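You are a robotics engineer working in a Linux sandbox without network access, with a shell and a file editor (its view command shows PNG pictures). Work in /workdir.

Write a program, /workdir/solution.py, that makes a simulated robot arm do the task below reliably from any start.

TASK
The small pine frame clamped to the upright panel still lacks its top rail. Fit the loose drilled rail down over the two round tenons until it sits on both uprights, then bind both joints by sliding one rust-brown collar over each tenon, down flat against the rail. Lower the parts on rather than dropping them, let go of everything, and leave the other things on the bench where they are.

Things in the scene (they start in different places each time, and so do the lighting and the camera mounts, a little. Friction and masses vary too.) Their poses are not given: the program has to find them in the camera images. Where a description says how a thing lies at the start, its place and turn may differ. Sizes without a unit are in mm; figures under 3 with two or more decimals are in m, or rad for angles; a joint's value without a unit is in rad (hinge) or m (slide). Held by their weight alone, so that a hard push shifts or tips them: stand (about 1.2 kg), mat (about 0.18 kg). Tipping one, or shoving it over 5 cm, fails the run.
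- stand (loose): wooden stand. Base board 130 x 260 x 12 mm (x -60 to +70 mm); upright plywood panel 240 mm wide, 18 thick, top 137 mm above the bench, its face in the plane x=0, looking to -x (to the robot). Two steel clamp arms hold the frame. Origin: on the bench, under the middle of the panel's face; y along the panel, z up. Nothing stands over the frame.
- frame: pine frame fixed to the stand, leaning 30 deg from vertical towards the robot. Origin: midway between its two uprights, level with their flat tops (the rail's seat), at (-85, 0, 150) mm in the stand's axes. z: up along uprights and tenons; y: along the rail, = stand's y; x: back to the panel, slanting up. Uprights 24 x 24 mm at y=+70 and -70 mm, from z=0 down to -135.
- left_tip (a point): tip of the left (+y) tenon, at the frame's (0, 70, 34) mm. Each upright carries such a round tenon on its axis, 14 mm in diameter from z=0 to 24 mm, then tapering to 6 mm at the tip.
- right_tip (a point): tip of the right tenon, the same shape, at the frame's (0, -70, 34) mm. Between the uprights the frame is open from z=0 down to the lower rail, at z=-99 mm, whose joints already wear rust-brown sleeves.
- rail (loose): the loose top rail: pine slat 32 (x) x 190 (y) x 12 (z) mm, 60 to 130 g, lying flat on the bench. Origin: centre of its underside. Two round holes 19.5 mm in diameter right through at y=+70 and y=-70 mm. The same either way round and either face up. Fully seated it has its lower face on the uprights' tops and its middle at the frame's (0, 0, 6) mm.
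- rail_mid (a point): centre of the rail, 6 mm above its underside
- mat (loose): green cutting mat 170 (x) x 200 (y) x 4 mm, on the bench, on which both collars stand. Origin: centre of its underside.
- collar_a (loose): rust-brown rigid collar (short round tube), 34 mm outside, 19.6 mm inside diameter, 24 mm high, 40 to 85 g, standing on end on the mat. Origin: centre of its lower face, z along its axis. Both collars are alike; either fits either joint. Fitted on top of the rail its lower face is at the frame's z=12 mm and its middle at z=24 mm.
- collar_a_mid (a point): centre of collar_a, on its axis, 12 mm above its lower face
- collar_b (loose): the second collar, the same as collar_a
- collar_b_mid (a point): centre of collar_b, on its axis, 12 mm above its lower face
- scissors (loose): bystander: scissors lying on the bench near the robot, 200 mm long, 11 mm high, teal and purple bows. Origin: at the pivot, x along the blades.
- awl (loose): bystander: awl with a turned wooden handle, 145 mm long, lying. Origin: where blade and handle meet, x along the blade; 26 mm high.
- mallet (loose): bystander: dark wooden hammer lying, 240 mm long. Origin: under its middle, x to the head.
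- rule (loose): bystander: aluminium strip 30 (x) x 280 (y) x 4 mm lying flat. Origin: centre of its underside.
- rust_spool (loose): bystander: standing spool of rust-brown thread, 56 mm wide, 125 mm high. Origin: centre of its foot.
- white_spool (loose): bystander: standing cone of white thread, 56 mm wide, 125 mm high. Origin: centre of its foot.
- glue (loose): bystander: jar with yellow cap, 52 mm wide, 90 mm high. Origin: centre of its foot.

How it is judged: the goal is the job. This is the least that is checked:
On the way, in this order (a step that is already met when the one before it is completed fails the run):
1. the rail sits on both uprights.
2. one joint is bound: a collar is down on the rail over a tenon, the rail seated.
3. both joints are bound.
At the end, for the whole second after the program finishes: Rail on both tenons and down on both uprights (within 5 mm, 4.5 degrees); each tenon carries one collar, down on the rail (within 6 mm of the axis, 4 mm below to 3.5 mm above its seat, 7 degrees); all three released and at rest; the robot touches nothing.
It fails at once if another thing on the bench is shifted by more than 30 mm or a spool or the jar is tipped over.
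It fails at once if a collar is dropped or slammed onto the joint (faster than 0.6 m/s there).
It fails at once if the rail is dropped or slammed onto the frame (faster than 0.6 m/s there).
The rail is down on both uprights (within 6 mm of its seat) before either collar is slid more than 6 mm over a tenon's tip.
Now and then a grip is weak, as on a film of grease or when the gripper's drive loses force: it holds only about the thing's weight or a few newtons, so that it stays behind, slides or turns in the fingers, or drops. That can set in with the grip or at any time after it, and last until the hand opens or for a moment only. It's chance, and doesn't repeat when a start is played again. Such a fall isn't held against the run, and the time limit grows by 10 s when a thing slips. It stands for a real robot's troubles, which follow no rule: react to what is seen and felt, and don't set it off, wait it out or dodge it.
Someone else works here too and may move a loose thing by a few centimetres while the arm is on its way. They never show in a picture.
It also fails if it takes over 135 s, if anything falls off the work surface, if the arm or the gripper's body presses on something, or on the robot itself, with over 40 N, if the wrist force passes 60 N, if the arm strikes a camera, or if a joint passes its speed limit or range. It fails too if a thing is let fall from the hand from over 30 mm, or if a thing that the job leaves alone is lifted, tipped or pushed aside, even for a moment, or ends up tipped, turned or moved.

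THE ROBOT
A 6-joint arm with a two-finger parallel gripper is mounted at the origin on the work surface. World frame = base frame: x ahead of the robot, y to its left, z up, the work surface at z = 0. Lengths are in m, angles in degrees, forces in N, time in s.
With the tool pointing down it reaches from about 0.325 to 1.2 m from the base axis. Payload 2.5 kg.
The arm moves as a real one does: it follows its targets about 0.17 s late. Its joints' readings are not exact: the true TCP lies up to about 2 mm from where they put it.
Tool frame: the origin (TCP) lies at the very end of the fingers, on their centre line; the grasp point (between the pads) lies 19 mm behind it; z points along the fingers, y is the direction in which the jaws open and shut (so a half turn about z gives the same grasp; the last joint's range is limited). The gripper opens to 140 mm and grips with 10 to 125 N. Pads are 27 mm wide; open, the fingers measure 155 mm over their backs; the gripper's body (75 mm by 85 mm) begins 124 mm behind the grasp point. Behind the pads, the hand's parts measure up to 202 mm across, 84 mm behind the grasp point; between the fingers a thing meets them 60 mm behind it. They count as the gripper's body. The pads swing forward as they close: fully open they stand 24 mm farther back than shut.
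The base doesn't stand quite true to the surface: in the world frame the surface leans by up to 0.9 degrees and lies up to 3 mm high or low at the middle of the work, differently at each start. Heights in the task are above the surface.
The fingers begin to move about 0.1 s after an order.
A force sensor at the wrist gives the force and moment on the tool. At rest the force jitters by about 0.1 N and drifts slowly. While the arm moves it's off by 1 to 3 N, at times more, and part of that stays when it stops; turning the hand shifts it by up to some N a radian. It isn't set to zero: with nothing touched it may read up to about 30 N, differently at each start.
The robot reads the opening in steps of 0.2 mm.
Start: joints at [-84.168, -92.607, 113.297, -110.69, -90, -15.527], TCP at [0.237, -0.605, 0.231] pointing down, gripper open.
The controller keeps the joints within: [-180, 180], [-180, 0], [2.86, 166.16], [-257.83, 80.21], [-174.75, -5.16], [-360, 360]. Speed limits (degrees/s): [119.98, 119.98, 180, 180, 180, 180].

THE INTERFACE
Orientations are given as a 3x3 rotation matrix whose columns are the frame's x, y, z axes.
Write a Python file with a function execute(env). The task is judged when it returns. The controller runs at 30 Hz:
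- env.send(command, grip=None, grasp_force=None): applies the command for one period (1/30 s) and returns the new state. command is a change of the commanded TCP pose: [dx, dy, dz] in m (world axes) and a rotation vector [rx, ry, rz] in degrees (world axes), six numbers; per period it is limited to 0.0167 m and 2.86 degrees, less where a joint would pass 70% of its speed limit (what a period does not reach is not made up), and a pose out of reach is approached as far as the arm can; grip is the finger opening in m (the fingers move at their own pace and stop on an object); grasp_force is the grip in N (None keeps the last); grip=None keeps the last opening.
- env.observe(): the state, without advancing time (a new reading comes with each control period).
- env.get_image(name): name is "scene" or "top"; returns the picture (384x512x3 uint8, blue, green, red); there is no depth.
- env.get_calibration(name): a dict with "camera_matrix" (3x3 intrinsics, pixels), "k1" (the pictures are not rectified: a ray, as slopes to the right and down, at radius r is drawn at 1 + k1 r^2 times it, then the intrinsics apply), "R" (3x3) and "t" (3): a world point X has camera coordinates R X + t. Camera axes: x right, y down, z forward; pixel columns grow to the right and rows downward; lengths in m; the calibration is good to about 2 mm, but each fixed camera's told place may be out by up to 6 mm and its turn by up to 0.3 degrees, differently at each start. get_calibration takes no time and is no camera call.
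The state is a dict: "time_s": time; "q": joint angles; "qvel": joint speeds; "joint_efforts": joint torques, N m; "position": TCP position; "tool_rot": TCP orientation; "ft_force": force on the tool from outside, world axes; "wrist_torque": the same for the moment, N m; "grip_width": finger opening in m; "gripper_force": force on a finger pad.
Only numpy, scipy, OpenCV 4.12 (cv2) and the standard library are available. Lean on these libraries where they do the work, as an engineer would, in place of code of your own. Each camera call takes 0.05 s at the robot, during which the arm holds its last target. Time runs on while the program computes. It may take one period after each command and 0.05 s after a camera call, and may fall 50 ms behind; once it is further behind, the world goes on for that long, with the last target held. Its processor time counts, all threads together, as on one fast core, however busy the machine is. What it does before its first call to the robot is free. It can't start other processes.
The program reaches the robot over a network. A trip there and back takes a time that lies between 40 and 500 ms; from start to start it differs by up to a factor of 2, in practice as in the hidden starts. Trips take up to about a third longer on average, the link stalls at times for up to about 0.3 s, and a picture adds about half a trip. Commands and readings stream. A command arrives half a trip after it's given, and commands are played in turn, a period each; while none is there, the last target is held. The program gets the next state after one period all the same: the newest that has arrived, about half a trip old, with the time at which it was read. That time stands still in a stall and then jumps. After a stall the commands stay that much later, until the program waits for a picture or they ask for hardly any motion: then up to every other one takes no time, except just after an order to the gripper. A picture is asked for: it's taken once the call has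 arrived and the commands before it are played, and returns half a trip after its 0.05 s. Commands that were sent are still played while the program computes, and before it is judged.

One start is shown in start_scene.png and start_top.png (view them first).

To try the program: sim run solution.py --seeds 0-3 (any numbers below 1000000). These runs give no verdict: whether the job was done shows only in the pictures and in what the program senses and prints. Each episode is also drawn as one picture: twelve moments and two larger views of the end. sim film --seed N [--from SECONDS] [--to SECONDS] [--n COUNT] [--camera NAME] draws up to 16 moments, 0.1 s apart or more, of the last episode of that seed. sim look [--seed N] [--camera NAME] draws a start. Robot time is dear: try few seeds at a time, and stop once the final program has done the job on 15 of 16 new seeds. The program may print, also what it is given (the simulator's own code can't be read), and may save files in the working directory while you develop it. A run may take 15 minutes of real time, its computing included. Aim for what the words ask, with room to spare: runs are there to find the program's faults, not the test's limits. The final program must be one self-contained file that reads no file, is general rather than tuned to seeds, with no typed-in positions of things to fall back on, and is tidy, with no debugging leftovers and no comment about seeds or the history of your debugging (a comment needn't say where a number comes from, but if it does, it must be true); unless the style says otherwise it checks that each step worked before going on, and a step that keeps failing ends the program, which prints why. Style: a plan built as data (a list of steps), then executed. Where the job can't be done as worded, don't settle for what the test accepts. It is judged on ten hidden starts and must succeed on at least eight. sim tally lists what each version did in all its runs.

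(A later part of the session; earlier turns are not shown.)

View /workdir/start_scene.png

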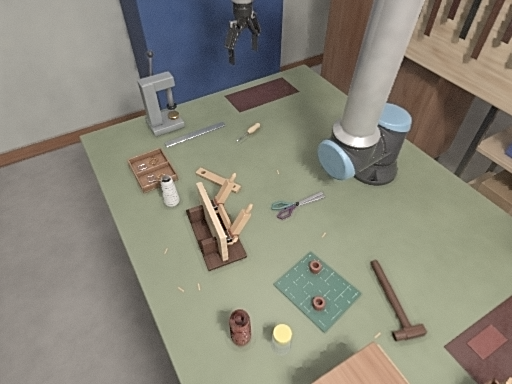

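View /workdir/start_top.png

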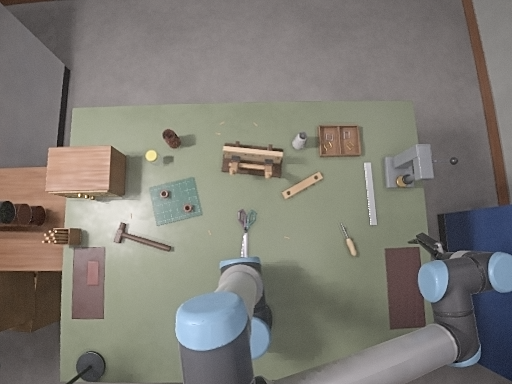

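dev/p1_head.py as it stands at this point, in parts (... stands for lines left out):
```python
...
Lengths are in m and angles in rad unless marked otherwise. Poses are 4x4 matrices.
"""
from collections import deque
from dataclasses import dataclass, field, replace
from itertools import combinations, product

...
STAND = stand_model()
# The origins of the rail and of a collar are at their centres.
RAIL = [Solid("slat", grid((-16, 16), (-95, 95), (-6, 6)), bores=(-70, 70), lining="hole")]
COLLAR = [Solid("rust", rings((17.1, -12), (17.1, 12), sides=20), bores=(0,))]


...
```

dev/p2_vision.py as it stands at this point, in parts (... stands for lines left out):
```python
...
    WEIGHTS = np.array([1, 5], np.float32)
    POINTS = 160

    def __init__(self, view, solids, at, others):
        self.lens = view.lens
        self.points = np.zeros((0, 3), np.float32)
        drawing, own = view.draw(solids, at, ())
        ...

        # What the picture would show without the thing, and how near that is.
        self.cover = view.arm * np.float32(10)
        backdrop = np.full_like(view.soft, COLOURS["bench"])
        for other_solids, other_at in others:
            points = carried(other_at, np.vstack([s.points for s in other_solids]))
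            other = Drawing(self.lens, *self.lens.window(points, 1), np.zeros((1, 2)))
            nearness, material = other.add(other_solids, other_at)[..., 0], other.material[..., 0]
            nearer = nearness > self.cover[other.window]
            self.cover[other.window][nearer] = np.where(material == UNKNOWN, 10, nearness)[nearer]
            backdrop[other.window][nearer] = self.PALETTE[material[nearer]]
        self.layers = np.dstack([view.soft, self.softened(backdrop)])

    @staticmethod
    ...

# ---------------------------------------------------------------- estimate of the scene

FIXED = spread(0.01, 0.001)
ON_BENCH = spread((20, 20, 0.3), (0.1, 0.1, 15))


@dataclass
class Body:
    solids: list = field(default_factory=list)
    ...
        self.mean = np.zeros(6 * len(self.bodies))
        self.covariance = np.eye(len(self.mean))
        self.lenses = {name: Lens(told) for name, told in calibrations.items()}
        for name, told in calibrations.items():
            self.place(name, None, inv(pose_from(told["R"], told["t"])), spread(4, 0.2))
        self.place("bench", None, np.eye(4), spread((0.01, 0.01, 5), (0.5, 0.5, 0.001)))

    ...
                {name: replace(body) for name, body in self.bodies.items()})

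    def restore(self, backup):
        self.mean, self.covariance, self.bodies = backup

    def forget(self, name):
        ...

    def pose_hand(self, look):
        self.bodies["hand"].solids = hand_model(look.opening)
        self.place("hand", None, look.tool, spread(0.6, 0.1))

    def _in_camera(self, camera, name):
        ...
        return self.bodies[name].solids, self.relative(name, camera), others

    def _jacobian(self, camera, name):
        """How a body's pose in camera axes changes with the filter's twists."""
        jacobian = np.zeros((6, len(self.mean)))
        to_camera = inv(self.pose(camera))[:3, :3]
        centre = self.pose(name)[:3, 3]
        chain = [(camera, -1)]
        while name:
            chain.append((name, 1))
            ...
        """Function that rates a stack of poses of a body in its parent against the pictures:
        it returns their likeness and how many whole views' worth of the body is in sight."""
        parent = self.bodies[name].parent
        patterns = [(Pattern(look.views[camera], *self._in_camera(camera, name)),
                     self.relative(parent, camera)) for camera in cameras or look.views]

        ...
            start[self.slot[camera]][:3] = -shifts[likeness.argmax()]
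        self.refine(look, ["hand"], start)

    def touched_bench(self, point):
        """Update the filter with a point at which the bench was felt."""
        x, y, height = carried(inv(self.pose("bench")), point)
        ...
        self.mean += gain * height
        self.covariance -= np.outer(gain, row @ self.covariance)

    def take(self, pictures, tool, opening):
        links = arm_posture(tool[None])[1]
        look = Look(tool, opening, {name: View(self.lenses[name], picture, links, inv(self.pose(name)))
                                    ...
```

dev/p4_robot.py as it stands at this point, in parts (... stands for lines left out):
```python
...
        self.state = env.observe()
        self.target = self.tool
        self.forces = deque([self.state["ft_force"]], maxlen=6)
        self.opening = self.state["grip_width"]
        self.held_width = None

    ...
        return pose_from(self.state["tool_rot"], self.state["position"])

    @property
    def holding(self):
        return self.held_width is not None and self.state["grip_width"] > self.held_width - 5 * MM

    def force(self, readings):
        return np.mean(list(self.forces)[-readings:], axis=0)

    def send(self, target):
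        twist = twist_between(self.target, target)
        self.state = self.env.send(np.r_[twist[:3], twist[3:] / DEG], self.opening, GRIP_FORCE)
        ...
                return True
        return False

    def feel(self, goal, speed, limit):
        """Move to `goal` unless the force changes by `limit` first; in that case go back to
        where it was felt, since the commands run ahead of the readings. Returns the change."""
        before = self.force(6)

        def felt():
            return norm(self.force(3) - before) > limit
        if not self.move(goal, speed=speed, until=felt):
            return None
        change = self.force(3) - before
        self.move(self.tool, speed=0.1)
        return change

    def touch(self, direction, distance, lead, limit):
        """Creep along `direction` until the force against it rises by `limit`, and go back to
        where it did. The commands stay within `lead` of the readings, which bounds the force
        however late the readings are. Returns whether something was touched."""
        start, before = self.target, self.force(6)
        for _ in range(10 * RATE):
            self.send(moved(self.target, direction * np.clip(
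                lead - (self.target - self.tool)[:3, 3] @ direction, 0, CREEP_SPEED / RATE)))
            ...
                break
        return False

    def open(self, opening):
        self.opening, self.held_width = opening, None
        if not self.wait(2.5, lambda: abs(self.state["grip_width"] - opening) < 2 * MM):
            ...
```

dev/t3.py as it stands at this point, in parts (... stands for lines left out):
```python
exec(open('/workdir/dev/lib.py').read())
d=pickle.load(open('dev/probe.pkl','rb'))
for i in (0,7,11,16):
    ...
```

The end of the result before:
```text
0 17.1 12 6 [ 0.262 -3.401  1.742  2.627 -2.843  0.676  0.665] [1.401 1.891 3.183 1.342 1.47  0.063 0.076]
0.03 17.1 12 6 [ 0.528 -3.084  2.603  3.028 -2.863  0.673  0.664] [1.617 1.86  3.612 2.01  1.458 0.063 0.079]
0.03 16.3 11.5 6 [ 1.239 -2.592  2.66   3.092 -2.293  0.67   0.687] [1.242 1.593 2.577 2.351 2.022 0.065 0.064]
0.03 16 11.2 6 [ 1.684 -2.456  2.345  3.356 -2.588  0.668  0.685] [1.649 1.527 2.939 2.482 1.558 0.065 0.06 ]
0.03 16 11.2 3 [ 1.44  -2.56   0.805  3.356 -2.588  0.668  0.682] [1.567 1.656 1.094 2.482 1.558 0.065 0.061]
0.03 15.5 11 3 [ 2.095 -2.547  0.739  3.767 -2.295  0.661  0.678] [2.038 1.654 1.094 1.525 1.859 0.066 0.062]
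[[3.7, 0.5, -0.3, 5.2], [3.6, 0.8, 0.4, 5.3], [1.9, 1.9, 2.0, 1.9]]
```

```bash
cd /workdir; python3 - <<'E'
exec(open('/workdir/dev/ed.py').read())
edit('p1_head.py','rings((17.1, -12), (17.1, 12), sides=20)','rings((16.8, -11.8), (16.8, 11.8), sides=20)')
edit('p2_vision.py',
'''    def __init__(self, view, solids, at, others):
        self.lens = view.lens''','''    def __init__(self, view, backdrop, solids, at, others):
        self.lens = view.lens''',
'''        backdrop = np.full_like(view.soft, COLOURS["bench"])
''','''        backdrop = backdrop.copy()
''',
'''            backdrop[other.window][nearer] = self.PALETTE[material[nearer]]
        self.layers = np.dstack([view.soft, self.softened(backdrop)])''','''            share = self.softened(np.dstack([nearer] * 2))
            backdrop[other.window] *= 1 - share
            backdrop[other.window] += self.softened(self.PALETTE[material] * nearer[..., None])
        self.layers = np.dstack([view.soft, backdrop])''',
'''        for name, told in calibrations.items():
            self.place(name, None''','''        plain = np.full((*PICTURE_SIZE[::-1], 2), COLOURS["bench"], np.float32)
        self.backdrops = {name: plain for name in CAMERAS}
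        for name, told in calibrations.items():
            self.place(name, None''',
'Pattern(look.views[camera], *self._in_camera(camera, name)),','Pattern(look.views[camera], self.backdrops[camera], *self._in_camera(camera, name)),',
'spread(0.6, 0.1))','spread(0.9, 0.1))',
'''        """How a body's pose in camera axes changes with the filter's twists."""''','''        """How a body's pose in a camera's axes (None: the world's) changes with the twists."""''',
'chain = [(camera, -1)]','chain = [(camera, -1)] if camera else []',
'''        self.mean, self.covariance, self.bodies = backup''','''        self.mean, self.covariance, self.bodies = deepcopy_state(backup)''' if 0 else '''        mean, covariance, bodies = backup
        self.mean, self.covariance = mean.copy(), covariance.copy()
        self.bodies = {name: replace(body) for name, body in bodies.items()}''')
cut('p2_vision.py','    def touched_bench','    def take(self','''    def felt_height(self, name, height):
        """Update the filter with the height of a body's origin, as found by touch."""
        row, error = self._jacobian(None, name)[2], height - self.pose(name)[2, 3]
        gain = self.covariance @ row / (row @ self.covariance @ row + (0.5 * MM) ** 2)
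        print('  bench error', round(error*1000,1))  #DBG
        self.mean += gain * error
        self.covariance -= np.outer(gain, row @ self.covariance)

    def learn_backdrops(self, look):
        """Keep the pictures with the arm and all known things painted out."""
        for camera, view in look.views.items():
            covered = view.arm.astype(np.uint8)
            solids, at, others = self._in_camera(camera, "hand")
            for solids, at in [(solids, at), *others]:
                for solid in solids:
                    corners = view.lens.pixels(carried(at, solid.points)).round().astype(np.int32)
                    cv2.fillConvexPoly(covered, cv2.convexHull(corners), 1)
            covered = grown(covered, 4)
            surroundings = filled(view.soft, ~covered, 5) + 0
            surroundings[surroundings[..., 1] < 100] = COLOURS["bench"]   # too far in to be filled
            self.backdrops[camera] = np.where(covered[..., None], surroundings, view.soft)

''')
edit('p2_vision.py','filled(view.soft, ~covered, 5) + 0','filled(view.soft, ~covered, 5)')
cut('p4_robot.py','    @property\n    def holding','    def force(','''    @property
    def width(self):
        return self.state["grip_width"]

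    @property
    def holding(self):
        """Whether the fingers are still as far apart as when they closed on a part."""
        return self.held_width is not None and abs(self.width - self.held_width) < 4 * MM

''')
cut('p4_robot.py','    def feel(','    def touch(','''    def feel(self, goal, speed, limit):
        """Move to `goal` unless the force changes by `limit` or the grip changes. In that case
        go back to where it happened, since the commands run ahead of the readings."""
        before, holding = self.force(6), self.holding

        def disturbed():
            return norm(self.force(3) - before) > limit or self.holding != holding
        if self.move(goal, speed=speed, until=disturbed):
            self.move(self.tool, speed=0.1)
            return False
        return True

''')
s=open('/workdir/dev/p4_robot.py').read()
i=s.index('    def open(self')
s=s[:i]+s[i:].replace('self.state["grip_width"]','self.width')
s=s.replace('''        go back to where it happened, since the commands run ahead of the readings."""''','''        go back to where it happened, since the commands run ahead of the readings. Returns
        whether the goal was reached."""''').replace('''        start, before = self.target, self.force(6)
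        for _ in range(10 * RATE):''','''        start, before = self.target, self.force(6)
        for _ in range(15 * RATE):''').replace('self.opening = self.state["grip_width"]','self.opening = self.width')
open('/workdir/dev/p4_robot.py','w').write(s)
E
cat > dev/p3_find.py <<'E'
# ---------------------------------------------------------------- finding things

WORK_LOW, WORK_HIGH = np.array([0.1, -0.65]), np.array([0.92, 0.65])   # bench within reach
LIKELY = 0.5        # least likeness that counts as seeing a thing
IN_SIGHT = 0.5      # least share of a view's worth that must be in sight

# How far a pose may be off, in the parent's axes.
ON_BENCH = {"stand": spread((20, 20, 0.3), (0.1, 0.1, 15)),
            "rail": spread((20, 20, 0.3), (0.1, 0.1, 15)),
            "collar": spread((10, 10, 1.5), (0.1, 0.1, 15))}
ASKEW = spread((20, 20, 6), (5, 5, 15))
IN_HAND = spread((1.2, 0.3, 2), (0.3, 1, 0.3))
SLIPPED = spread((5, 0.3, 5), (0.3, 6, 0.3))
ON_TENON = spread((2, 2, 6), (3, 3, 1.5))

# Poses at the bench's origin; the collar's is between those on the mat and off it.
AT_REST = {"stand": pose(), "rail": pose(6 * MM * Z), "collar": pose(15.5 * MM * Z)}
ON_ITS_SIDE = pose(18.5 * MM * Z, np.pi / 2 * Y)
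SEARCH_STEP = {"stand": 12 * MM, "rail": 9 * MM, "collar": 5 * MM}
SEARCH_YAWS = {"stand": span(56, 8) * DEG, "rail": span(90, 7.5) * DEG, "collar": np.zeros(1)}
REDDISH_POINT = {"stand": (9 * MM, 0, 0.137), "rail": (0, 0, 0), "collar": (0, 0, 0)}


def kind(name):
    return name.split("_")[0]


def fit(scene, look, name, parent, start, trials, steps, deviations):
    """Put a thing at the best of the trial poses in `parent`, where it must look much as it
    would at `start`, and fit it. Returns its likeness, or 0 if too little of it is in sight."""
    for _ in range(2):
        scene.place(name, parent, start, deviations)
        start = scene.search(look, name, trials, steps)[0]
        trials, steps = start[None], steps / 2
    scene.place(name, parent, start, deviations)
    scene.refine(look, [name])
    likeness, sight = scene.likeness(look, name)
    print('  find', name, parent, likeness.round(2), sight.round(2), (scene.relative(name,parent)[:3, 3]*1000).round(1).tolist(), (twist_between(np.eye(4),scene.relative(name,parent))[3:]/DEG).round(1).tolist())  #DBG
    return likeness * (sight >= IN_SIGHT)


def promising(scene, look, name, points):
    """Which points look redder than the backdrop in some picture and are not in another collar."""
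    result = np.zeros(len(points), bool)
    for camera, view in look.views.items():
        pixels = view.lens.pixels(carried(scene.relative("bench", camera), points))
        u, v = np.clip(pixels.round().astype(int), 0, PICTURE_SIZE - 1).T
        result |= (view.soft - scene.backdrops[camera])[v, u, 1] > 7
    for other in ("collar_a", "collar_b"):
        if other != name and scene.knows(other):
            result &= norm(points - scene.relative(other, "bench")[:3, 3], axis=1) > 30 * MM
    return result


def fit_on_bench(scene, look, name, radius=None):
    """Fit a thing within `radius` of its last place, or at rest anywhere on the bench."""
    step, yaws = SEARCH_STEP[kind(name)], SEARCH_YAWS[kind(name)]
    if radius is None:
        start = moved(AT_REST[kind(name)], (*(WORK_LOW + WORK_HIGH) / 2, 0))
        reach = (WORK_HIGH - WORK_LOW) / 2
    else:
        start = scene.relative(name, "bench")
        reach, yaws = (radius, radius), yaws[np.abs(yaws) < 35 * DEG]
    twists = grid(span(reach[0], step), span(reach[1], step), 0, 0, 0, 0)
    points = carried(start, np.array(REDDISH_POINT[kind(name)])) + twists[:, :3]
    twists = twists[promising(scene, look, name, points) | ~twists.any(1)]
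    trials = nudged_many(start, (twists[:, None] + grid(0, 0, 0, 0, 0, yaws)).reshape(-1, 6))
    steps = np.array([step, step, 0, 0, 0, np.ptp(yaws) / len(yaws)])
    return fit(scene, look, name, "bench", start, trials, steps, ON_BENCH[kind(name)])


def fit_fallen(scene, look, name, near):
    """Fit a part near a pose on the bench: a collar on its side, or the rail askew on something."""
    if name == "rail":
        trials = near @ nudged_many(np.eye(4), grid(span(8, 4) * MM, span(8, 4) * MM,
                                                    np.arange(0, 24, 4) * MM, span(12, 4) * DEG, 0, 0))
        return fit(scene, look, name, "bench", near, trials, spread(4, 4), ASKEW)
    shifts, options = grid(span(9, 3) * MM, span(9, 3) * MM, 0, 0, 0, 0), []
    for yaw in np.arange(0, 180, 20) * DEG:
        start = pose((*near[:2, 3], 0), yaw * Z) @ ON_ITS_SIDE
        scene.place(name, "bench", start, ON_BENCH["collar"])
        trials = nudged_many(start, shifts)
        likeness = scene.scorer(look, name)(trials)[0]
        options.append((likeness.max(), trials[likeness.argmax()]))
    start = max(options, key=lambda option: option[0])[1]
    return fit(scene, look, name, "bench", start, start[None], spread((3, 3, 0), (0, 0, 12)),
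               spread((10, 10, 2.5), (0.1, 0.1, 15)))


def find_on_bench(scene, look, name, radius=None, may_have_fallen=False):
    """Find a thing on the bench. Returns whether it was seen; if not, the scene stays as it was."""
    before = scene.backup()
    likeness = fit_on_bench(scene, look, name, radius)
    if may_have_fallen:
        at_rest, near = scene.backup(), scene.relative(name, "bench")
        scene.restore(before)
        fallen = fit_fallen(scene, look, name, near)
        if fallen > likeness + 0.03:
            likeness = fallen
        else:
            scene.restore(at_rest)
    if likeness < LIKELY:
        scene.restore(before)
    return likeness >= LIKELY


def find_in_hand(scene, look, name):
    """Find a held part. A collar is mostly hidden by the pads, so it is taken to sit as it was
    grasped unless the pictures clearly say otherwise."""
    start, before = scene.relative(name, "hand"), scene.backup()
    scene.refine(look, [name, "hand"])
    as_grasped, firm = scene.likeness(look, name)[0], scene.backup()
    print('  firm', as_grasped.round(2), (twist_between(start,scene.relative(name,'hand'))/spread(1,1)).round(1))  #DBG
    scene.restore(before)
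    scene.refine(look, ["hand"])
    turns = span(40, 5) * DEG if name == "rail" else 0
    trials = nudged_many(start, grid(span(21, 3) * MM, 0, span(15, 3) * MM, 0, turns, 0))
    slipped = fit(scene, look, name, "hand", start, trials, spread((3, 0, 3), (0, 5, 0)), SLIPPED)
    if slipped > as_grasped + (-0.03 if name == "rail" else 0.06):
        return slipped > LIKELY
    scene.restore(firm)
    return as_grasped > LIKELY


def find_on_frame(scene, look, name, seat):
    """Find a part on its seat, stuck on the way down to it, or hanging on one tenon."""
    before = scene.backup()
    tilts = span(12, 3) * DEG if name == "rail" else 0
    trials = [nudged_many(np.eye(4), grid(0, 0, np.arange(0, 36, 3) * MM, tilts, 0, 0))]
    if name == "rail":
        swings = nudged_many(np.eye(4), grid(0, 0, 0, (-0.1, 0, 0.1), 0, span(180, 3) * DEG))
        trials += [pose(y * Y) @ swings @ pose(-y * Y) for y in TENON_Y.values()]
    steps = spread(2, 2 * (name == "rail"))
    likeness = fit(scene, look, name, "stand", seat, seat @ np.vstack(trials), steps, ON_TENON)
    if likeness < LIKELY:
        scene.restore(before)
    return likeness >= LIKELY


E
cat > dev/p5_job.py <<'E'
# ---------------------------------------------------------------- grasps and seats

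GRASP_OPENING = 66 * MM
SAFE_HEIGHT = 0.24      # of the TCP, above all that stands on the bench
HOVER = 50 * MM         # above a grasp, while looking
LOOK_GAP = 24 * MM      # between a held part and the tenons' tips, while looking
WIDTH = {"rail": 31.5 * MM, "collar": 33 * MM}   # as the fingers read it
HALF_HEIGHT = {"rail": 6 * MM, "collar": 12 * MM}
DOWN = pose(turn=np.pi * X)
HALF_TURN = pose(turn=np.pi * Z)

# Turns about z that leave a part as it was.
TURNS = {"rail": [np.eye(4), HALF_TURN],
         "collar": [pose(turn=yaw * DEG * Z) for yaw in range(0, 360, 10)]}
# Poses of the tool in the part's axes, each with a cost.
ACROSS_RAIL = pose(-3 * MM * Z, np.pi / 2 * Z) @ DOWN
FROM_THE_SIDE = pose((-9 * MM, 0, 6 * MM), np.pi / 2 * Y) @ DOWN
GRASPS = {"rail": [(ACROSS_RAIL, 0), (moved(ACROSS_RAIL, 28 * MM * Y), 1.5)],
          "collar": [(pose(-4 * MM * Z) @ DOWN, 0),
                     (FROM_THE_SIDE, 1), (FROM_THE_SIDE @ HALF_TURN, 1)]}

# Seats, in the stand's axes.
RAIL_SEAT = FRAME @ pose(6 * MM * Z)
LEFT_SEAT = FRAME @ pose((0, TENON_Y["left"], 24 * MM))
RIGHT_SEAT = FRAME @ pose((0, TENON_Y["right"], 24 * MM))


def reachable(tool):
    joints = arm_posture(tool[None])[0][0]
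    inside = (joints > JOINT_RANGE[:, 0] + 5 * DEG) & (joints < JOINT_RANGE[:, 1] - 5 * DEG)
    return inside.all() and joints[2] < 153 * DEG   # further bent, the wrist nears the shoulder


def hand_points(opening):
    """Points all over the hand, in tool axes."""
    points = np.vstack([np.linspace(a, b, 5) for solid in hand_model(opening)
                        for a, b in combinations(solid.points, 2)])
    cell = np.where(points[:, 2:] > -0.1, 0.01, 0.03)
    return points[np.unique(np.c_[points // cell, cell], axis=0, return_index=True)[1]]


OPEN_HAND = hand_points(GRASP_OPENING)


def clearance(scene, points, ignore):
    """About the least distance from some points to the known things."""
    least = np.inf
    for name, body in scene.bodies.items():
        if name not in ("hand", ignore) and body.solids and scene.knows(name):
            local = carried(inv(scene.pose(name)), points).T
            for solid in body.solids:
                least = min(least, (solid.planes[:, :3] @ local + solid.planes[:, 3:]).max(0).min())
    return least


def clutter_map(scene):
    """Per pixel of the top camera, how much of the bench round it is taken by other things."""
    backdrop = scene.backdrops["top"].clip(0, 255).astype(np.uint8)
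    odd = np.dstack([cv2.absdiff(channel, cv2.medianBlur(channel, 21))
                     for channel in cv2.split(backdrop)]) > (40, 4)
    return blur(odd.any(2).astype(np.float32), 1.5)


def way_out(scene, name):
    """Direction in which a part comes free."""
    return (scene.pose("stand") @ FRAME)[:3, 2] if scene.bodies[name].parent == "stand" else Z


def towards_camera(scene, point):
    """Level direction from a point to the oblique camera."""
    direction = (scene.pose("scene")[:3, 3] - point) * (1, 1, 0)
    return direction / norm(direction)


def hover_over(scene, name, tool):
    """Where to look from before a grasp: above it, and clear of the oblique camera's view."""
    return moved(tool, HOVER * way_out(scene, name) - 30 * MM * towards_camera(scene, tool[:3, 3]))


def choose_grasp(job, name):
    """A turn of the part and a grasp that leave room round the hand and are quick to reach.
    Best with the jaws closing along the camera's view, in which the part's place is least sure."""
    scene, options = job.scene, []
    part, out = scene.pose(name), way_out(scene, name)
    for flip, turn, (grasp, cost) in product((np.eye(4), DOWN), TURNS[kind(name)], GRASPS[kind(name)]):
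        turned = part @ flip @ turn
        tool = turned @ grasp
        if tool[:3, 2] @ out < -0.9:
            cost += (job.robot.effort(tool) + 30 * (1 + tool[:3, 2] @ out) + 2 * turned[0, 2]
                     + 2 * abs(tool[:3, 0] @ towards_camera(scene, tool[:3, 3])))
            options.append((cost, tool, flip @ turn, grasp))
    clutter, best_cost, best = clutter_map(scene), np.inf, None
    for cost, tool, turn, grasp in sorted(options, key=lambda option: option[0]):
        if cost >= best_cost:
            break
        hover = hover_over(scene, name, tool)
        way = [tool, hover, moved(hover, 80 * MM * Z)]
        if not all(map(reachable, way)):
            continue
        room = clearance(scene, np.vstack([carried(at, OPEN_HAND) for at in way]), name)
        fingers = carried(inv(scene.pose("top")) @ tool, grid((-12, 0, 12), span(42, 7), 0) * MM)
        u, v = np.clip(scene.lenses["top"].pixels(fingers).round().astype(int), 0, PICTURE_SIZE - 1).T
        cost += 200 * max(25 * MM - room, 0) + 15 * clutter[v, u].mean()
        if room > 3 * MM and cost < best_cost:
            best_cost, best = cost, (turn, grasp)
    if best is None:
        raise StepFailed(f"there is no room to grasp {name}")
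    return best


def seated_tool(job, name, seat):
    """Tool pose that puts the held part on its seat. Of the equal ones, that which keeps the
    hand upright and its jaws along the rail, so that the cameras look in between the pads."""
    scene = job.scene
    seat = scene.pose("stand") @ seat
    to_tool = inv(scene.pose(name)) @ scene.bodies["hand"].anchor

    def cost(tool):
        return 10 * tool[2, 2] + 2 * abs(tool[:3, 1] @ seat[:3, 0]) + 0.5 * job.robot.effort(tool)
    return min((seat @ turn @ to_tool for turn in TURNS[kind(name)]), key=cost)


def entry_height(name, seat):
    """How far above its seat a part's lower face is level with the tenons' tips."""
    return TENON_LENGTH + HALF_HEIGHT[kind(name)] - (inv(FRAME) @ seat)[2, 3]


def is_seated(scene, name, seat):
    if scene.bodies[name].parent != "stand":
        return False
    offset = inv(seat) @ scene.relative(name, "stand")
    print('  seat offset', name, (offset[:3,3]*1000).round(1), round(np.arcsin(offset[2,1])/DEG,1))  #DBG
    return (norm(offset[:2, 3]) < 8 * MM and abs(offset[2, 3]) < 4.5 * MM
            and abs(offset[2, 1]) < np.sin((3 if name == "rail" else 10) * DEG))


# ---------------------------------------------------------------- the job

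class Job:
    """What the steps share."""

    def __init__(self, env):
        self.env = env
        self.robot = Robot(env)
        self.scene = Scene({name: env.get_calibration(name) for name in CAMERAS})
        self.home = self.robot.tool     # out of both cameras' way
        self.fitted = set()             # parts that were seen on their seats
        self.shown_at = []              # where the pads have been shown to the cameras
        self.picked_at = None           # tool pose of the last grasp on the bench
        self.overview = self.look()

    @property
    def axis(self):
        """Direction of the tenons."""
        return (self.scene.pose("stand") @ FRAME)[:3, 2]

    def look(self):
        self.robot.wait(0.25)
        pictures = {name: self.env.get_image(name) for name in CAMERAS}
        self.robot.settle()
        return self.scene.take(pictures, self.robot.tool, self.robot.width)

    def travel(self, goal, approach=Z):
        """Go to `goal` over the top of everything, coming down along the line `approach`."""
        here, waypoints = self.robot.target, [goal]
        if norm((goal - here)[:2, 3]) > 80 * MM or norm(twist_between(here, goal)[3:]) > 45 * DEG:
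            waypoints = [moved(here, Z * max(SAFE_HEIGHT - here[2, 3], 0)),
                         moved(goal, approach * max(SAFE_HEIGHT - goal[2, 3], 0) / approach[2]),
                         goal]
        self.robot.move(*waypoints)

    def find_stand(self, look):
        if not find_on_bench(self.scene, look, "stand", radius=60 * MM):
            raise StepFailed("the stand is not to be seen")

    def check_grip(self, name):
        if not self.robot.holding:
            self.scene.forget(name)
            raise StepFailed(f"{name} has slipped")


def calibrate(job, side):
    """Show the shut pads to both cameras on one side of the bench, against a plain background
    and askew to the rows of pixels."""
    around_pads = grid(span(24, 8), (-16, 0, 16), np.arange(-48, 17, 8)) * MM

    def unfitness(tool):
        total = 40 * abs(abs(tool[1, 3]) - 0.2)
        total += 100 * sum(norm((tool - shown)[:3, 3]) < 60 * MM for shown in job.shown_at)
        for camera, view in job.overview.views.items():
            pixels = view.lens.pixels(carried(inv(job.scene.pose(camera)) @ tool, around_pads))
            behind = cv2.remap(view.image, pixels[None].astype(np.float32), None, cv2.INTER_LINEAR)[0]
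            plain = np.median(behind[:, 0]), COLOURS["bench"][1]
            total += np.abs(behind - plain).mean(0) @ Pattern.WEIGHTS + max(100 - plain[0], 0)
        return total

    spots = [pose((x, y, SAFE_HEIGHT - 0.015), yaw * DEG * Z)
             @ pose(turn=-58 * DEG * Y) @ DOWN @ pose(turn=np.pi / 2 * Z)
             for x, y, yaw in grid(np.linspace(0.56, 0.72, 6),
                                   np.linspace(0.1, 0.38, 8) * np.sign(TENON_Y[side]), (-20, 20))]
    job.shown_at.append(min(filter(reachable, spots), key=unfitness))
    job.robot.opening = 0.0
    job.travel(job.shown_at[-1])
    job.scene.calibrate(job.look())


def survey(job):
    """Find the stand and the loose parts in pictures that the arm is out of."""
    if job.overview is None:
        job.travel(job.home)
        job.overview = job.look()
    look, job.overview = job.overview, None
    job.scene.pose_hand(look)
    for name in ("stand", "rail", "collar_a", "collar_b"):
        if not find_on_bench(job.scene, look, name):
            raise StepFailed(f"{name} is not to be seen")
    job.scene.learn_backdrops(look)


def put_back(job):
    """Set a badly held part down where it was picked up."""
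    robot = job.robot
    job.travel(moved(job.picked_at, 70 * MM * Z))
    robot.settle()
    robot.feel(moved(job.picked_at, 2 * MM * Z), speed=0.03, limit=8)
    robot.settle()
    robot.open(GRASP_OPENING)
    robot.move(moved(robot.target, 70 * MM * Z), speed=0.15)


def search_for(job, name, seat):
    """Find a part that has got away: from here if it shows well, else with the arm out of the way."""
    scene = job.scene
    for from_home in (False, True):
        if from_home:
            job.travel(job.home)
        look = job.look()
        job.find_stand(look)
        if find_on_frame(scene, look, name, seat):
            return
        if find_on_bench(scene, look, name, may_have_fallen=True):
            if from_home or scene.likeness(look, name)[0] > 0.65:
                return
            scene.forget(name)
    raise StepFailed(f"{name} is not to be seen")


def approach(job, name, seat):
    """Go over a part and look again, until it is found where it was expected."""
    scene, seen_from_home = job.scene, False
    for _ in range(5):
        before = scene.pose(name)
        turn, grasp = choose_grasp(job, name)
        job.travel(hover_over(scene, name, before @ turn @ grasp))
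        look = job.look()
        scene.refine(look, ["hand"])
        likeness, sight = scene.likeness(look, name)
        print('  hover', likeness.round(2), sight.round(2))  #DBG
        hidden = sight < IN_SIGHT + 0.1
        if hidden and seen_from_home:
            return
        if hidden:
            job.travel(job.home)
            look, seen_from_home = job.look(), True
        if scene.bodies[name].parent == "stand":
            seen = find_on_frame(scene, look, name, seat)
        else:
            seen = find_on_bench(scene, look, name, 70 * MM, may_have_fallen=likeness < 0.6)
        if not seen:
            scene.forget(name)
            raise StepFailed(f"{name} is no longer where it was")
        print('  shift', (twist_between(before, scene.pose(name))/spread(1,1)).round(1))  #DBG
        if not hidden and norm((scene.pose(name) - before)[:3, 3]) < 8 * MM:
            return
    raise StepFailed(f"{name} does not stay in its place")


def feel_bench(job, tool):
    """Put the open fingers down on the bench astride the rail: it is too thin to be grasped by
    the height that the cameras give."""
    robot = job.robot
    robot.move(moved(tool, 30 * MM * Z), moved(tool, 3.5 * MM * Z), speed=0.08)
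    robot.settle()
    robot.wait(0.2)
    if not robot.touch(-Z, 20 * MM, lead=1 * MM, limit=1.5):
        robot.move(moved(tool, HOVER * Z), speed=0.1)
        raise StepFailed("the fingers do not reach the bench")
    job.scene.felt_height("rail", robot.target[2, 3] + pad_setback(GRASP_OPENING) + HALF_HEIGHT["rail"])


def pick(job, name, seat):
    """Find a part, grasp it and lift it clear."""
    robot, scene = job.robot, job.scene
    if robot.held_width is not None:
        scene.forget(name)
        if robot.width > 5 * MM:
            put_back(job)
    robot.opening, robot.held_width = GRASP_OPENING, None
    if not scene.knows(name):
        search_for(job, name, seat)
        if is_seated(scene, name, seat):
            job.fitted.add(name)
            return
    approach(job, name, seat)
    turn, grasp = choose_grasp(job, name)
    tool, out = scene.pose(name) @ turn @ grasp, way_out(scene, name)
    if name == "rail" and scene.relative(name, "bench")[2, 3] < HALF_HEIGHT["rail"] + 3 * MM:
        feel_bench(job, tool)
        tool = scene.pose(name) @ turn @ grasp
        robot.move(tool, speed=0.05)
    else:
        robot.move(moved(tool, 32 * MM * out), tool, speed=0.08)
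    robot.settle()
    width = robot.close()
    print('  width', width, robot.state['gripper_force'])  #DBG
    if abs(width - WIDTH[kind(name)]) > 3 * MM:
        robot.open(GRASP_OPENING)
        robot.move(moved(tool, HOVER * out), speed=0.1)
        scene.forget(name)
        raise StepFailed(f"the fingers closed to {width / MM:.0f} mm, not on {name}")
    if scene.bodies[name].parent == "bench":
        job.picked_at = tool
    scene.place(name, "hand", inv(grasp), IN_HAND)
    robot.move(moved(tool, HOVER * out), speed=0.12)
    robot.settle()
    job.check_grip(name)


def line_up(job, name, seat):
    """Hold the part over its seat, and look where the stand is and how the part sits in the hand."""
    scene = job.scene
    for _ in range(4):
        job.check_grip(name)
        before = seated_tool(job, name, seat)
        job.travel(moved(before, (entry_height(name, seat) + LOOK_GAP) * job.axis), job.axis)
        look = job.look()
        job.check_grip(name)
        job.find_stand(look)
        if not find_in_hand(scene, look, name):
            raise StepFailed(f"{name} is not to be seen in the hand")
        change = twist_between(before, seated_tool(job, name, seat))
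        print('  shift', (change/spread(1,1)).round(1))  #DBG
        if np.abs(change / spread(8, 8)).max() < 1:
            return
    raise StepFailed(f"{name} does not come to rest over its seat")


def lower(job, name, seat):
    """Slide the part down the tenons until it is felt to sit."""
    robot, axis = job.robot, job.axis
    seated, entry = seated_tool(job, name, seat), entry_height(name, seat)
    if name != "rail":
        # Pads that reach below a collar meet the rail first.
        pads = carried(inv(job.scene.relative(name, "hand")), grid((-13.5, 13.5), 0, (0, -40)) * MM)
        pads_first = max(-HALF_HEIGHT["collar"] - pads[:, 2].min(), 0)
        seated, entry = moved(seated, pads_first * axis), entry - pads_first

    robot.move(moved(seated, (entry + 14 * MM) * axis), moved(seated, (entry + 5 * MM) * axis),
               speed=0.06, until=lambda: not robot.holding)
    touched = not (robot.holding and robot.feel(moved(seated, 5 * MM * axis), speed=0.018, limit=5))
    if not touched:
        robot.settle()
        touched = robot.touch(-axis, 11 * MM, lead=1.3 * MM, limit=1.5)
    robot.settle()
    height = (robot.target - seated)[:3, 3] @ axis
    print('  lowered', round(height*1000,1), touched)  #DBG
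    if robot.holding and touched and height < 10 * MM:
        return
    if name != "rail" and robot.width < 17 * MM:
        robot.open(GRASP_OPENING)   # the fingers are empty, or have closed on the tenon
    robot.move(moved(seated, (entry + LOOK_GAP) * axis), speed=0.06)
    job.check_grip(name)
    raise StepFailed(f"{name} was {'stopped' if touched else 'not felt'} at {height / MM:.0f} mm")


def let_go(job, name, seat):
    """Open the fingers, draw back, and look whether the part sits as it should."""
    robot, scene = job.robot, job.scene
    robot.open(WIDTH[kind(name)] + 20 * MM)
    scene.place(name, "stand", seat, ON_TENON)
    clear = moved(robot.target, 40 * MM * job.axis)
    robot.move(clear, moved(clear, 50 * MM * Z), speed=0.15)
    look = job.look()
    if not (find_on_bench(scene, look, "stand", radius=24 * MM)
            and find_on_frame(scene, look, name, seat) and is_seated(scene, name, seat)):
        scene.forget(name)
        raise StepFailed(f"{name} is not seen on its seat")
    job.fitted.add(name)


# ---------------------------------------------------------------- the plan

@dataclass
class Step:
    action: Callable
    subject: str = ""
    arguments: tuple = ()
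    back: int = 0       # how many steps to go back after a failure
    tries: int = 5


def fitting(name, seat):
    return [Step(pick, name, (name, seat)),
            Step(line_up, name, (name, seat), back=1),
            Step(lower, name, (name, seat), back=1),
            Step(let_go, name, (name, seat), back=3)]


PLAN = [
    Step(calibrate, "right side", ("right",)),
    Step(calibrate, "left side", ("left",)),
    Step(survey, "bench"),
    *fitting("rail", RAIL_SEAT),
    *fitting("collar_a", LEFT_SEAT),
    *fitting("collar_b", RIGHT_SEAT),
]


def execute(env):
    cv2.setNumThreads(1)
    job = Job(env)
    failures = [0] * len(PLAN)
    index = 0
    while index < len(PLAN):
        step = PLAN[index]
        label = f"{step.action.__name__} ({step.subject})"
        try:
            if step.subject not in job.fitted:
                step.action(job, *step.arguments)
                print(f"{job.robot.state['time_s']:5.1f} s  {label}: done")
            index += 1
        except StepFailed as reason:
            print(f"{job.robot.state['time_s']:5.1f} s  {label} failed: {reason}")
            failures[index] += 1
            if failures[index] >= step.tries:
                print(f"Giving up after {step.tries} failures of {label}: {reason}")
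                return
            index -= step.back
    print("The rail and both collars were seen on their seats.")
E
python3 - <<'E'
exec(open('/workdir/dev/ed.py').read())
edit('p1_head.py','from dataclasses','from collections.abc import Callable\nfrom dataclasses')
edit('p2_vision.py','''FIXED = spread(0.01, 0.001)
ON_BENCH = spread((20, 20, 0.3), (0.1, 0.1, 15))


''','')
edit('p4_robot.py','''RATE = 30
''','''RATE = 30
GRIP_FORCE = 15     # N; light enough for a part to slide in the pads before anything is harmed
''','''    def send(self''','''    def effort(self, goal):
        """The turn needed to get to a pose, plus a penalty for winding up the last joint."""
        wrist = self.state["q"][5] * DEG
        wrist += (arm_posture(goal[None])[0][0, 5] - wrist + np.pi) % (2 * np.pi) - np.pi
        return norm(twist_between(self.target, goal)[3:]) + 3 * np.fmax(abs(wrist) - 220 * DEG, 0)

    def send(self''')
E
sh dev/build.sh; python3 -c "
exec(open('/workdir/dev/lib.py').read());print(len(OPEN_HAND));print(FROM_THE_SIDE)"; time sim run dev/dbg.py --seeds 5-8
```

```text
252
[[ 0.     0.    -1.    -0.009]
 [ 0.    -1.    -0.     0.   ]
 [-1.     0.    -0.     0.006]
 [ 0.     0.     0.     1.   ]]
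seed 5: ran (85.16 s, 7.42 s of it while the program computed)
  peaks (forces smoothed over 0.04 s; joint_speed as a share of its limit): {'wrist_N': 35.16, 'joint_speed': 0.51}
  printed:
    tag 0.4878
    cal scene 0.82 [ 0.0029 -0.0032  0.0012]
    cal top 0.84 [-0.002   0.     -0.0003]
      5.5 s  calibrate (right side): done
    cal scene 0.8 [-0.0007 -0.0014  0.0013]
    cal top 0.84 [ 0.002  -0.      0.0003]
      9.1 s  calibrate (left side): done
      find stand bench 0.78 2.0 [638.9, 8.0, -0.0] [0.0, -0.0, -5.0]
      find rail bench 0.81 2.0 [487.8, 308.0, 6.0] [0.0, 0.0, -7.3]
      find collar_a bench 0.78 2.0 [393.5, -340.2, 15.1] [0.0, -0.0, -8.2]
      find collar_b bench 0.78 2.0 [486.4, -273.7, 15.3] [0.0, 0.0, -14.4]
      9.1 s  survey (bench): done
      hover 0.64 0.94
      find rail bench 0.63 0.95 [487.9, 307.6, 6.0] [0.0, 0.0, -7.2]
      shift [ 0.2 -0.4 -0.1  0.   0.   0.1]
      bench error 2.7
      width 0.031144 14.92107778787613
     26.8 s  pick (rail): done
      find stand bench 0.78 1.8 [639.2, 9.0, -0.0] [-0.0, -0.0, -5.1]
      firm 0.77 [-1.  -0.  -0.  -0.1  0.2  0.4]
      find rail hand 0.77 1.58 [-2.7, -0.0, -3.3] [-126.6, -127.4, 0.7]
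      shift [ 0.1 -2.6 -0.3  0.2 -0.1  0.6]
     30.4 s  line_up (rail): done
      lowered 0.7 True
     36.9 s  lower (rail): done
      find stand bench 0.79 1.74 [640.1, 8.6, -0.0] [-0.0, -0.0, -4.8]
      find rail stand 0.77 1.59 [-90.0, -0.5, 155.1] [0.1, -26.4, 0.1]
      seat offset rail [-1.8 -0.5  0.9] 0.1
     40.1 s  let_go (rail): done
      hover 0.82 0.98
      find collar_a bench 0.82 0.98 [394.5, -339.4, 15.2] [-0.0, -0.0, -15.9]
      shift [ 0.1  0.2 -0.5  0.   0.1 -7.6]
      width 0.033205 14.545710587863141
     48.8 s  pick (collar_a): done
      find stand bench 0.78 1.71 [640.0, 8.8, -0.0] [-0.1, -0.0, -4.9]
      firm 0.63 [ 0.5 -0.   0.5  0.   0.2  0. ]
      find collar_a hand 0.66 1.34 [2.7, -0.0, -4.2] [-180.0, -0.0, -0.7]
      shift [-0.5  0.   0.   0.   0.2  0. ]
     52.7 s  line_up (collar_a): done
      lowered 1.4 True
     58.3 s  lower (collar_a): done
      find stand bench 0.77 1.69 [640.5, 8.9, -0.0] [-0.1, -0.0, -5.0]
      find collar_a stand 0.72 1.63 [-98.7, 69.7, 167.1] [-0.5, -29.7, 0.5]
      seat offset collar_a [-3.4 -0.3 -2.3] -0.3
     61.2 s  let_go (collar_a): done
      hover 0.81 0.98
      find collar_b bench 0.81 0.98 [487.3, -272.4, 15.2] [-0.0, 0.0, -29.2]
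      shift [  0.3  -0.   -0.3  -0.    0.2 -14.7]
      width 0.032289 15.524529948270356
     69.9 s  pick (collar_b): done
      find stand bench 0.77 1.63 [640.4, 9.0, -0.0] [-0.1, -0.0, -5.0]
      firm 0.7 [ 0.3 -0.  -0.2  0.  -0.  -0. ]
      find collar_b hand 0.68 1.28 [1.0, -0.0, -4.6] [-179.8, 0.0, -8.3]
      shift [-0.2 -0.6 -0.1  0.   0.  -0. ]
     73.3 s  line_up (collar_b): done
      lowered 0.6 True
     80.3 s  lower (collar_b): done
      find stand bench 0.74 1.59 [641.2, 9.0, -0.1] [-0.1, -0.0, -4.8]
      find collar_b stand 0.65 1.64 [-101.1, -72.2, 166.6] [-0.1, -33.0, -0.8]
      seat offset collar_b [-5.6 -2.2 -1.6] -0.3
     83.2 s  let_go (collar_b): done
    The rail and both collars were seen on their seats.
seed 6: ran (72.25 s, 7.8 s of it while the program computed)
  peaks (forces smoothed over 0.04 s; joint_speed as a share of its limit): {'wrist_N': 23.23, 'joint_speed': 0.5}
  printed:
    tag 0.4568
    cal scene 0.83 [ 0.0042 -0.0006 -0.0013]
    cal top 0.85 [-0.002  -0.     -0.0003]
      4.5 s  calibrate (right side): done
    cal scene 0.86 [-0.0017  0.001   0.    ]
    cal top 0.82 [-0.002   0.002  -0.0003]
      7.6 s  calibrate (left side): done
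      find stand bench 0.73 2.0 [702.1, 22.1, 0.0] [-0.0, 0.0, -2.8]
      find rail bench 0.74 2.0 [484.4, 316.4, 6.0] [0.0, 0.0, 11.1]
      find collar_a bench 0.81 2.0 [525.6, -277.5, 15.8] [0.0, 0.0, -4.6]
      find collar_b bench 0.81 2.0 [598.7, -202.7, 15.6] [-0.0, 0.0, -3.0]
      7.6 s  survey (bench): done
      hover 0.58 1.26
      find rail bench 0.61 1.25 [484.8, 315.6, 6.0] [0.0, 0.0, 11.0]
      find rail bench 0.61 1.29 [484.9, 319.0, 8.7] [-0.7, -0.5, 11.3]
      shift [ 0.3 -0.8 -0.3 -0.  -0.  -0.1]
      bench error 5.7
      width 0.031144 14.975594580173492
     22.0 s  pick (rail): done
      find stand bench 0.71 1.78 [702.2, 23.5, -0.1] [-0.0, 0.0, -2.8]
      firm 0.7 [-0.2 -0.1  1.2  0.   0.3 -0. ]
      find rail hand 0.71 1.66 [-0.4, -0.0, -1.3] [-127.1, -127.0, 0.5]
      shift [-1.5 -1.3  1.3  0.4  0.   0.2]
     25.1 s  line_up (rail): done
      lowered -0.8 True
     31.9 s  lower (rail): done
      find stand bench 0.67 1.74 [702.7, 23.5, -0.1] [-0.0, 0.0, -2.7]
      find rail stand 0.76 1.56 [-89.5, 0.2, 158.7] [3.0, -29.5, -0.8]
      seat offset rail [0.4 0.2 3.8] 2.6
     34.5 s  let_go (rail): done
      hover 0.81 0.97
      find collar_a bench 0.81 0.97 [525.7, -276.3, 15.7] [-0.0, 0.0, -19.6]
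      shift [ -0.3  -0.7  -0.3  -0.1   0.  -14.8]
      width 0.033434 14.568741548719117
     42.0 s  pick (collar_a): done
      find stand bench 0.71 1.73 [702.8, 23.3, -0.1] [-0.0, 0.0, -3.2]
      firm 0.66 [-0.2 -0.  -1.7 -0.   0.   0. ]
      find collar_a hand 0.64 1.22 [0.8, -0.1, -7.0] [180.0, 0.0, 1.4]
      shift [ 2.9 -0.  -2.   0.1  0.  -0.4]
     45.3 s  line_up (collar_a): done
      lowered 3.1 True
     50.2 s  lower (collar_a): done
      find stand bench 0.63 1.64 [703.5, 23.2, -0.1] [-0.0, 0.0, -3.1]
      find collar_a stand 0.7 1.59 [-96.5, 75.5, 175.1] [0.0, -29.5, -0.0]
      seat offset collar_a [2.6 5.5 3.5] 0.0
     52.5 s  let_go (collar_a): done
      hover 0.81 0.95
      find collar_b bench 0.81 0.94 [598.7, -201.8, 15.7] [-0.0, 0.0, -5.1]
      shift [-0.3 -0.9 -0.1 -0.   0.  -2. ]
      width 0.033663 14.581132524472196
     59.8 s  pick (collar_b): done
      find stand bench 0.7 1.64 [703.5, 23.8, -0.1] [-0.0, 0.0, -2.9]
      firm 0.7 [-0.5 -0.  -1.5  0.   0.1 -0. ]
      find collar_b hand 0.65 1.19 [0.7, -0.0, -7.8] [-179.9, 0.0, -5.3]
      shift [ 2.3  0.1 -1.  -0.1  0.1  0.1]
     62.5 s  line_up (collar_b): done
      lowered 1.9 True
     67.9 s  lower (collar_b): done
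      find stand bench 0.71 1.59 [704.5, 23.9, -0.1] [-0.1, 0.0, -2.6]
      find collar_b stand 0.68 1.49 [-99.5, -71.9, 166.0] [-1.1, -30.2, -0.0]
      seat offset collar_b [-4.6 -1.9 -2.9] -1.1
     70.4 s  let_go (collar_b): done
    The rail and both collars were seen on their seats.
seed 7: ran (85.14 s, 7.9 s of it while the program computed)
  peaks (forces smoothed over 0.04 s; joint_speed as a share of its limit): {'wrist_N': 24.94, 'joint_speed': 0.51}
  printed:
    tag 0.4709
    cal scene 0.71 [-0.0087  0.005  -0.0001]
    cal top 0.68 [-0.002  -0.0001 -0.0004]
      4.3 s  calibrate (right side): done
    cal scene 0.3 [-0.0156  0.0089 -0.0003]
      8.0 s  calibrate (left side) failed: the scene camera does not show the finger pads
    cal scene 0.79 [-0.0008 -0.0013  0.0013]
    cal top 0.76 [-0.0059 -0.0002 -0.0011]
     10.5 s  calibrate (left side): done
      find stand bench 0.73 2.0 [603.2, 36.6, 0.0] [0.0, -0.0, 7.6]
      find rail bench 0.84 1.99 [522.3, -287.2, 6.0] [-0.0, -0.0, -23.8]
      find collar_a bench 0.78 2.0 [437.7, 308.1, 15.0] [-0.0, 0.0, 11.4]
      find collar_b bench 0.77 2.0 [526.6, 384.0, 15.4] [0.0, -0.0, -3.1]
     10.5 s  survey (bench): done
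      hover 0.8 1.22
      find rail bench 0.77 1.23 [524.7, -283.9, 5.9] [-0.0, -0.0, -23.8]
      shift [ 2.4  3.3 -1.7  0.1  0.   0. ]
      bench error -1.5
      width 0.031144 15.01914069056511
     30.0 s  pick (rail): done
      find stand bench 0.75 1.8 [603.3, 36.3, 0.1] [0.0, 0.0, 7.7]
      firm 0.78 [ 2.3 -0.  -0.2  0.  -0.4 -0. ]
      find rail hand 0.79 1.66 [5.4, 0.1, -2.6] [127.2, 127.0, 0.5]
      shift [-0.3  5.1  0.9 -0.3  0.1 -0.2]
     33.3 s  line_up (rail): done
      lowered 1.7 True
     39.7 s  lower (rail): done
      find stand bench 0.75 1.76 [604.6, 36.5, 0.1] [-0.0, 0.0, 7.8]
      find rail stand 0.81 1.58 [-90.3, 0.9, 155.1] [0.4, -29.0, -0.1]
      seat offset rail [-2.   0.9  1.1] 0.3
     42.6 s  let_go (rail): done
      hover 0.85 1.24
      find collar_a bench 0.85 1.26 [438.3, 309.1, 15.0] [-0.0, 0.0, 26.0]
      shift [ 0.3  0.5 -0.  -0.  -0.1 14.6]
      width 0.032976 14.567954704980366
     50.3 s  pick (collar_a): done
      find stand bench 0.76 1.77 [604.7, 36.6, 0.2] [-0.0, 0.0, 7.7]
      firm 0.69 [-0.8  0.  -2.1  0.   0.4 -0. ]
      find collar_a hand 0.69 1.38 [0.4, 0.0, -6.5] [-179.6, 0.0, 11.1]
      shift [ 3.1  0.9 -1.5 -0.1  0.4 -0.1]
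     53.9 s  line_up (collar_a): done
      lowered 1.4 True
     59.7 s  lower (collar_a): done
      find stand bench 0.74 1.67 [605.6, 36.8, 0.2] [-0.0, 0.0, 7.5]
      find collar_a stand 0.67 1.55 [-101.8, 69.1, 169.1] [-0.8, -32.0, -0.2]
      seat offset collar_a [-5.  -0.9  0.9] -0.8
     62.5 s  let_go (collar_a): done
      hover 0.82 0.8
      find collar_b bench 0.81 0.81 [527.9, 384.9, 15.1] [0.0, -0.0, 1.1]
      shift [ 0.4 -0.   0.1 -0.  -0.   4.1]
      width 0.033434 14.577974867719377
     70.4 s  pick (collar_b): done
      find stand bench 0.73 1.64 [605.6, 36.8, 0.2] [-0.0, 0.0, 7.5]
      firm 0.68 [-0.6  0.  -1.9  0.   0.2 -0. ]
      find collar_b hand 0.7 1.35 [0.9, 0.0, -7.1] [-179.6, 0.0, 12.0]
      shift [ 2.6  0.8 -1.5 -0.   0.2 -0. ]
     74.3 s  line_up (collar_b): done
      lowered 0.3 True
     80.6 s  lower (collar_b): done
      find stand bench 0.77 1.63 [606.5, 37.1, 0.2] [-0.0, 0.0, 7.7]
      find collar_b stand 0.74 1.61 [-102.0, -72.3, 165.9] [0.0, -32.5, -0.5]
      seat offset collar_b [-6.8 -2.3 -1.7] -0.1
     83.3 s  let_go (collar_b): done
    The rail and both collars were seen on their seats.
seed 8: ran (78.38 s, 7.72 s of it while the program computed)
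  peaks (forces smoothed over 0.04 s; joint_speed as a share of its limit): {'wrist_N': 30.7, 'joint_speed': 0.51}; upsets: ['rail was moved 16 mm at 13.3 s']
  printed:
    tag 0.4550
    cal scene 0.85 [ 0.0034 -0.0021  0.    ]
    cal top 0.84 [ 0.002  -0.0019  0.0003]
      4.6 s  calibrate (right side): done
    cal scene 0.84 [ 0.0033  0.0014 -0.0027]
    cal top 0.86 [0.0019 0.0021 0.0002]
      8.3 s  calibrate (left side): done
      find stand bench 0.76 2.0 [700.5, 40.0, -0.0] [0.0, -0.0, -6.6]
      find rail bench 0.82 2.0 [502.5, 300.6, 6.0] [0.0, 0.0, -17.6]
      find collar_a bench 0.81 2.0 [555.0, -236.3, 15.9] [-0.0, 0.0, -1.1]
      find collar_b bench 0.78 2.0 [466.8, -306.9, 15.6] [-0.0, -0.0, -18.6]
      8.3 s  survey (bench): done
      hover 0.64 0.96
      find rail bench 0.73 1.05 [511.0, 312.1, 6.0] [0.0, 0.0, -17.6]
      shift [ 8.5 11.5 -0.   0.   0.   0. ]
      hover 0.72 0.93
      find rail bench 0.72 0.92 [510.7, 311.4, 6.0] [0.0, -0.0, -17.6]
      shift [-0.3 -0.6  0.2  0.   0.   0. ]
      bench error 1.6
      width 0.031144 15.04752293229103
     26.5 s  pick (rail): done
      find stand bench 0.69 1.77 [700.4, 41.0, -0.1] [0.0, -0.0, -6.6]
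      firm 0.7 [ 0.4 -0.   1.  -0.1  0.6 -0.1]
      find rail hand 0.71 1.59 [0.9, 0.0, -1.9] [-127.0, -126.8, 1.0]
      shift [-0.2  1.1  0.9  0.8 -0.2  0.3]
     29.5 s  line_up (rail): done
      lowered 1.4 True
     35.7 s  lower (rail): done
      find stand bench 0.71 1.72 [700.9, 41.0, -0.1] [0.0, -0.1, -6.5]
      find rail stand 0.7 1.55 [-90.7, 0.1, 154.5] [-1.1, -28.8, 0.5]
      seat offset rail [-2.7  0.1  0.8] -1.0
     38.2 s  let_go (rail): done
      hover 0.69 0.98
      find collar_a bench 0.66 0.98 [555.3, -235.6, 16.1] [-0.0, 0.0, 0.8]
      shift [ 0.1  0.4 -0.  -0.  -0.   1.9]
      width 0.032976 14.595220513438107
     46.1 s  pick (collar_a): done
      find stand bench 0.72 1.66 [700.8, 41.2, -0.2] [0.0, -0.1, -6.5]
      firm 0.64 [-0.1 -0.  -2.3  0.   0.   0. ]
      find collar_a hand 0.67 1.2 [1.9, -0.0, -9.2] [-180.0, -0.0, 0.6]
      shift [ 2.1  0.5 -2.9  0.   0.   0. ]
     49.5 s  line_up (collar_a): done
      lowered 1.3 True
     54.5 s  lower (collar_a): done
      find stand bench 0.72 1.68 [701.6, 41.1, -0.2] [0.0, -0.1, -6.8]
      find collar_a stand 0.68 1.59 [-98.4, 72.4, 170.4] [2.1, -28.1, -0.3]
      seat offset collar_a [-1.5  2.4  0.4] 1.9
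     57.1 s  let_go (collar_a): done
      hover 0.72 1.04
      find collar_b bench 0.72 1.01 [465.9, -308.1, 16.2] [-0.0, -0.0, -34.9]
      shift [ -0.9  -1.4   0.1  -0.    0.1 -16.6]
      width 0.033434 14.57457897629638
     65.1 s  pick (collar_b): done
      find stand bench 0.73 1.66 [701.7, 40.9, -0.2] [0.0, -0.1, -6.8]
      firm 0.56 [-0.6  0.  -2.5  0.  -0.1  0. ]
      find collar_b hand 0.56 1.14 [0.3, 0.0, -11.2] [179.9, 0.0, 6.3]
      shift [ 2.7 -0.1 -2.1 -0.  -0.1 -0. ]
     68.3 s  line_up (collar_b): done
      lowered 0.8 True
     74.0 s  lower (collar_b): done
      find stand bench 0.72 1.58 [702.6, 40.9, -0.2] [0.1, -0.1, -6.6]
      find collar_b stand 0.62 1.62 [-98.1, -68.0, 171.3] [0.9, -30.0, 0.0]
      seat offset collar_b [-0.7  2.   1. ] 0.8
     76.6 s  let_go (collar_b): done
    The rail and both collars were seen on their seats.
seed 5 drawn, picture: /workdir/pics/film_31_5.png
seed 6 drawn, picture: /workdir/pics/film_31_6.png
seed 7 drawn, picture: /workdir/pics/film_31_7.png
seed 8 drawn, picture: /workdir/pics/film_31_8.png
4 run

real	1m37.148s
user	0m0.016s
sys	0m0.013s
```

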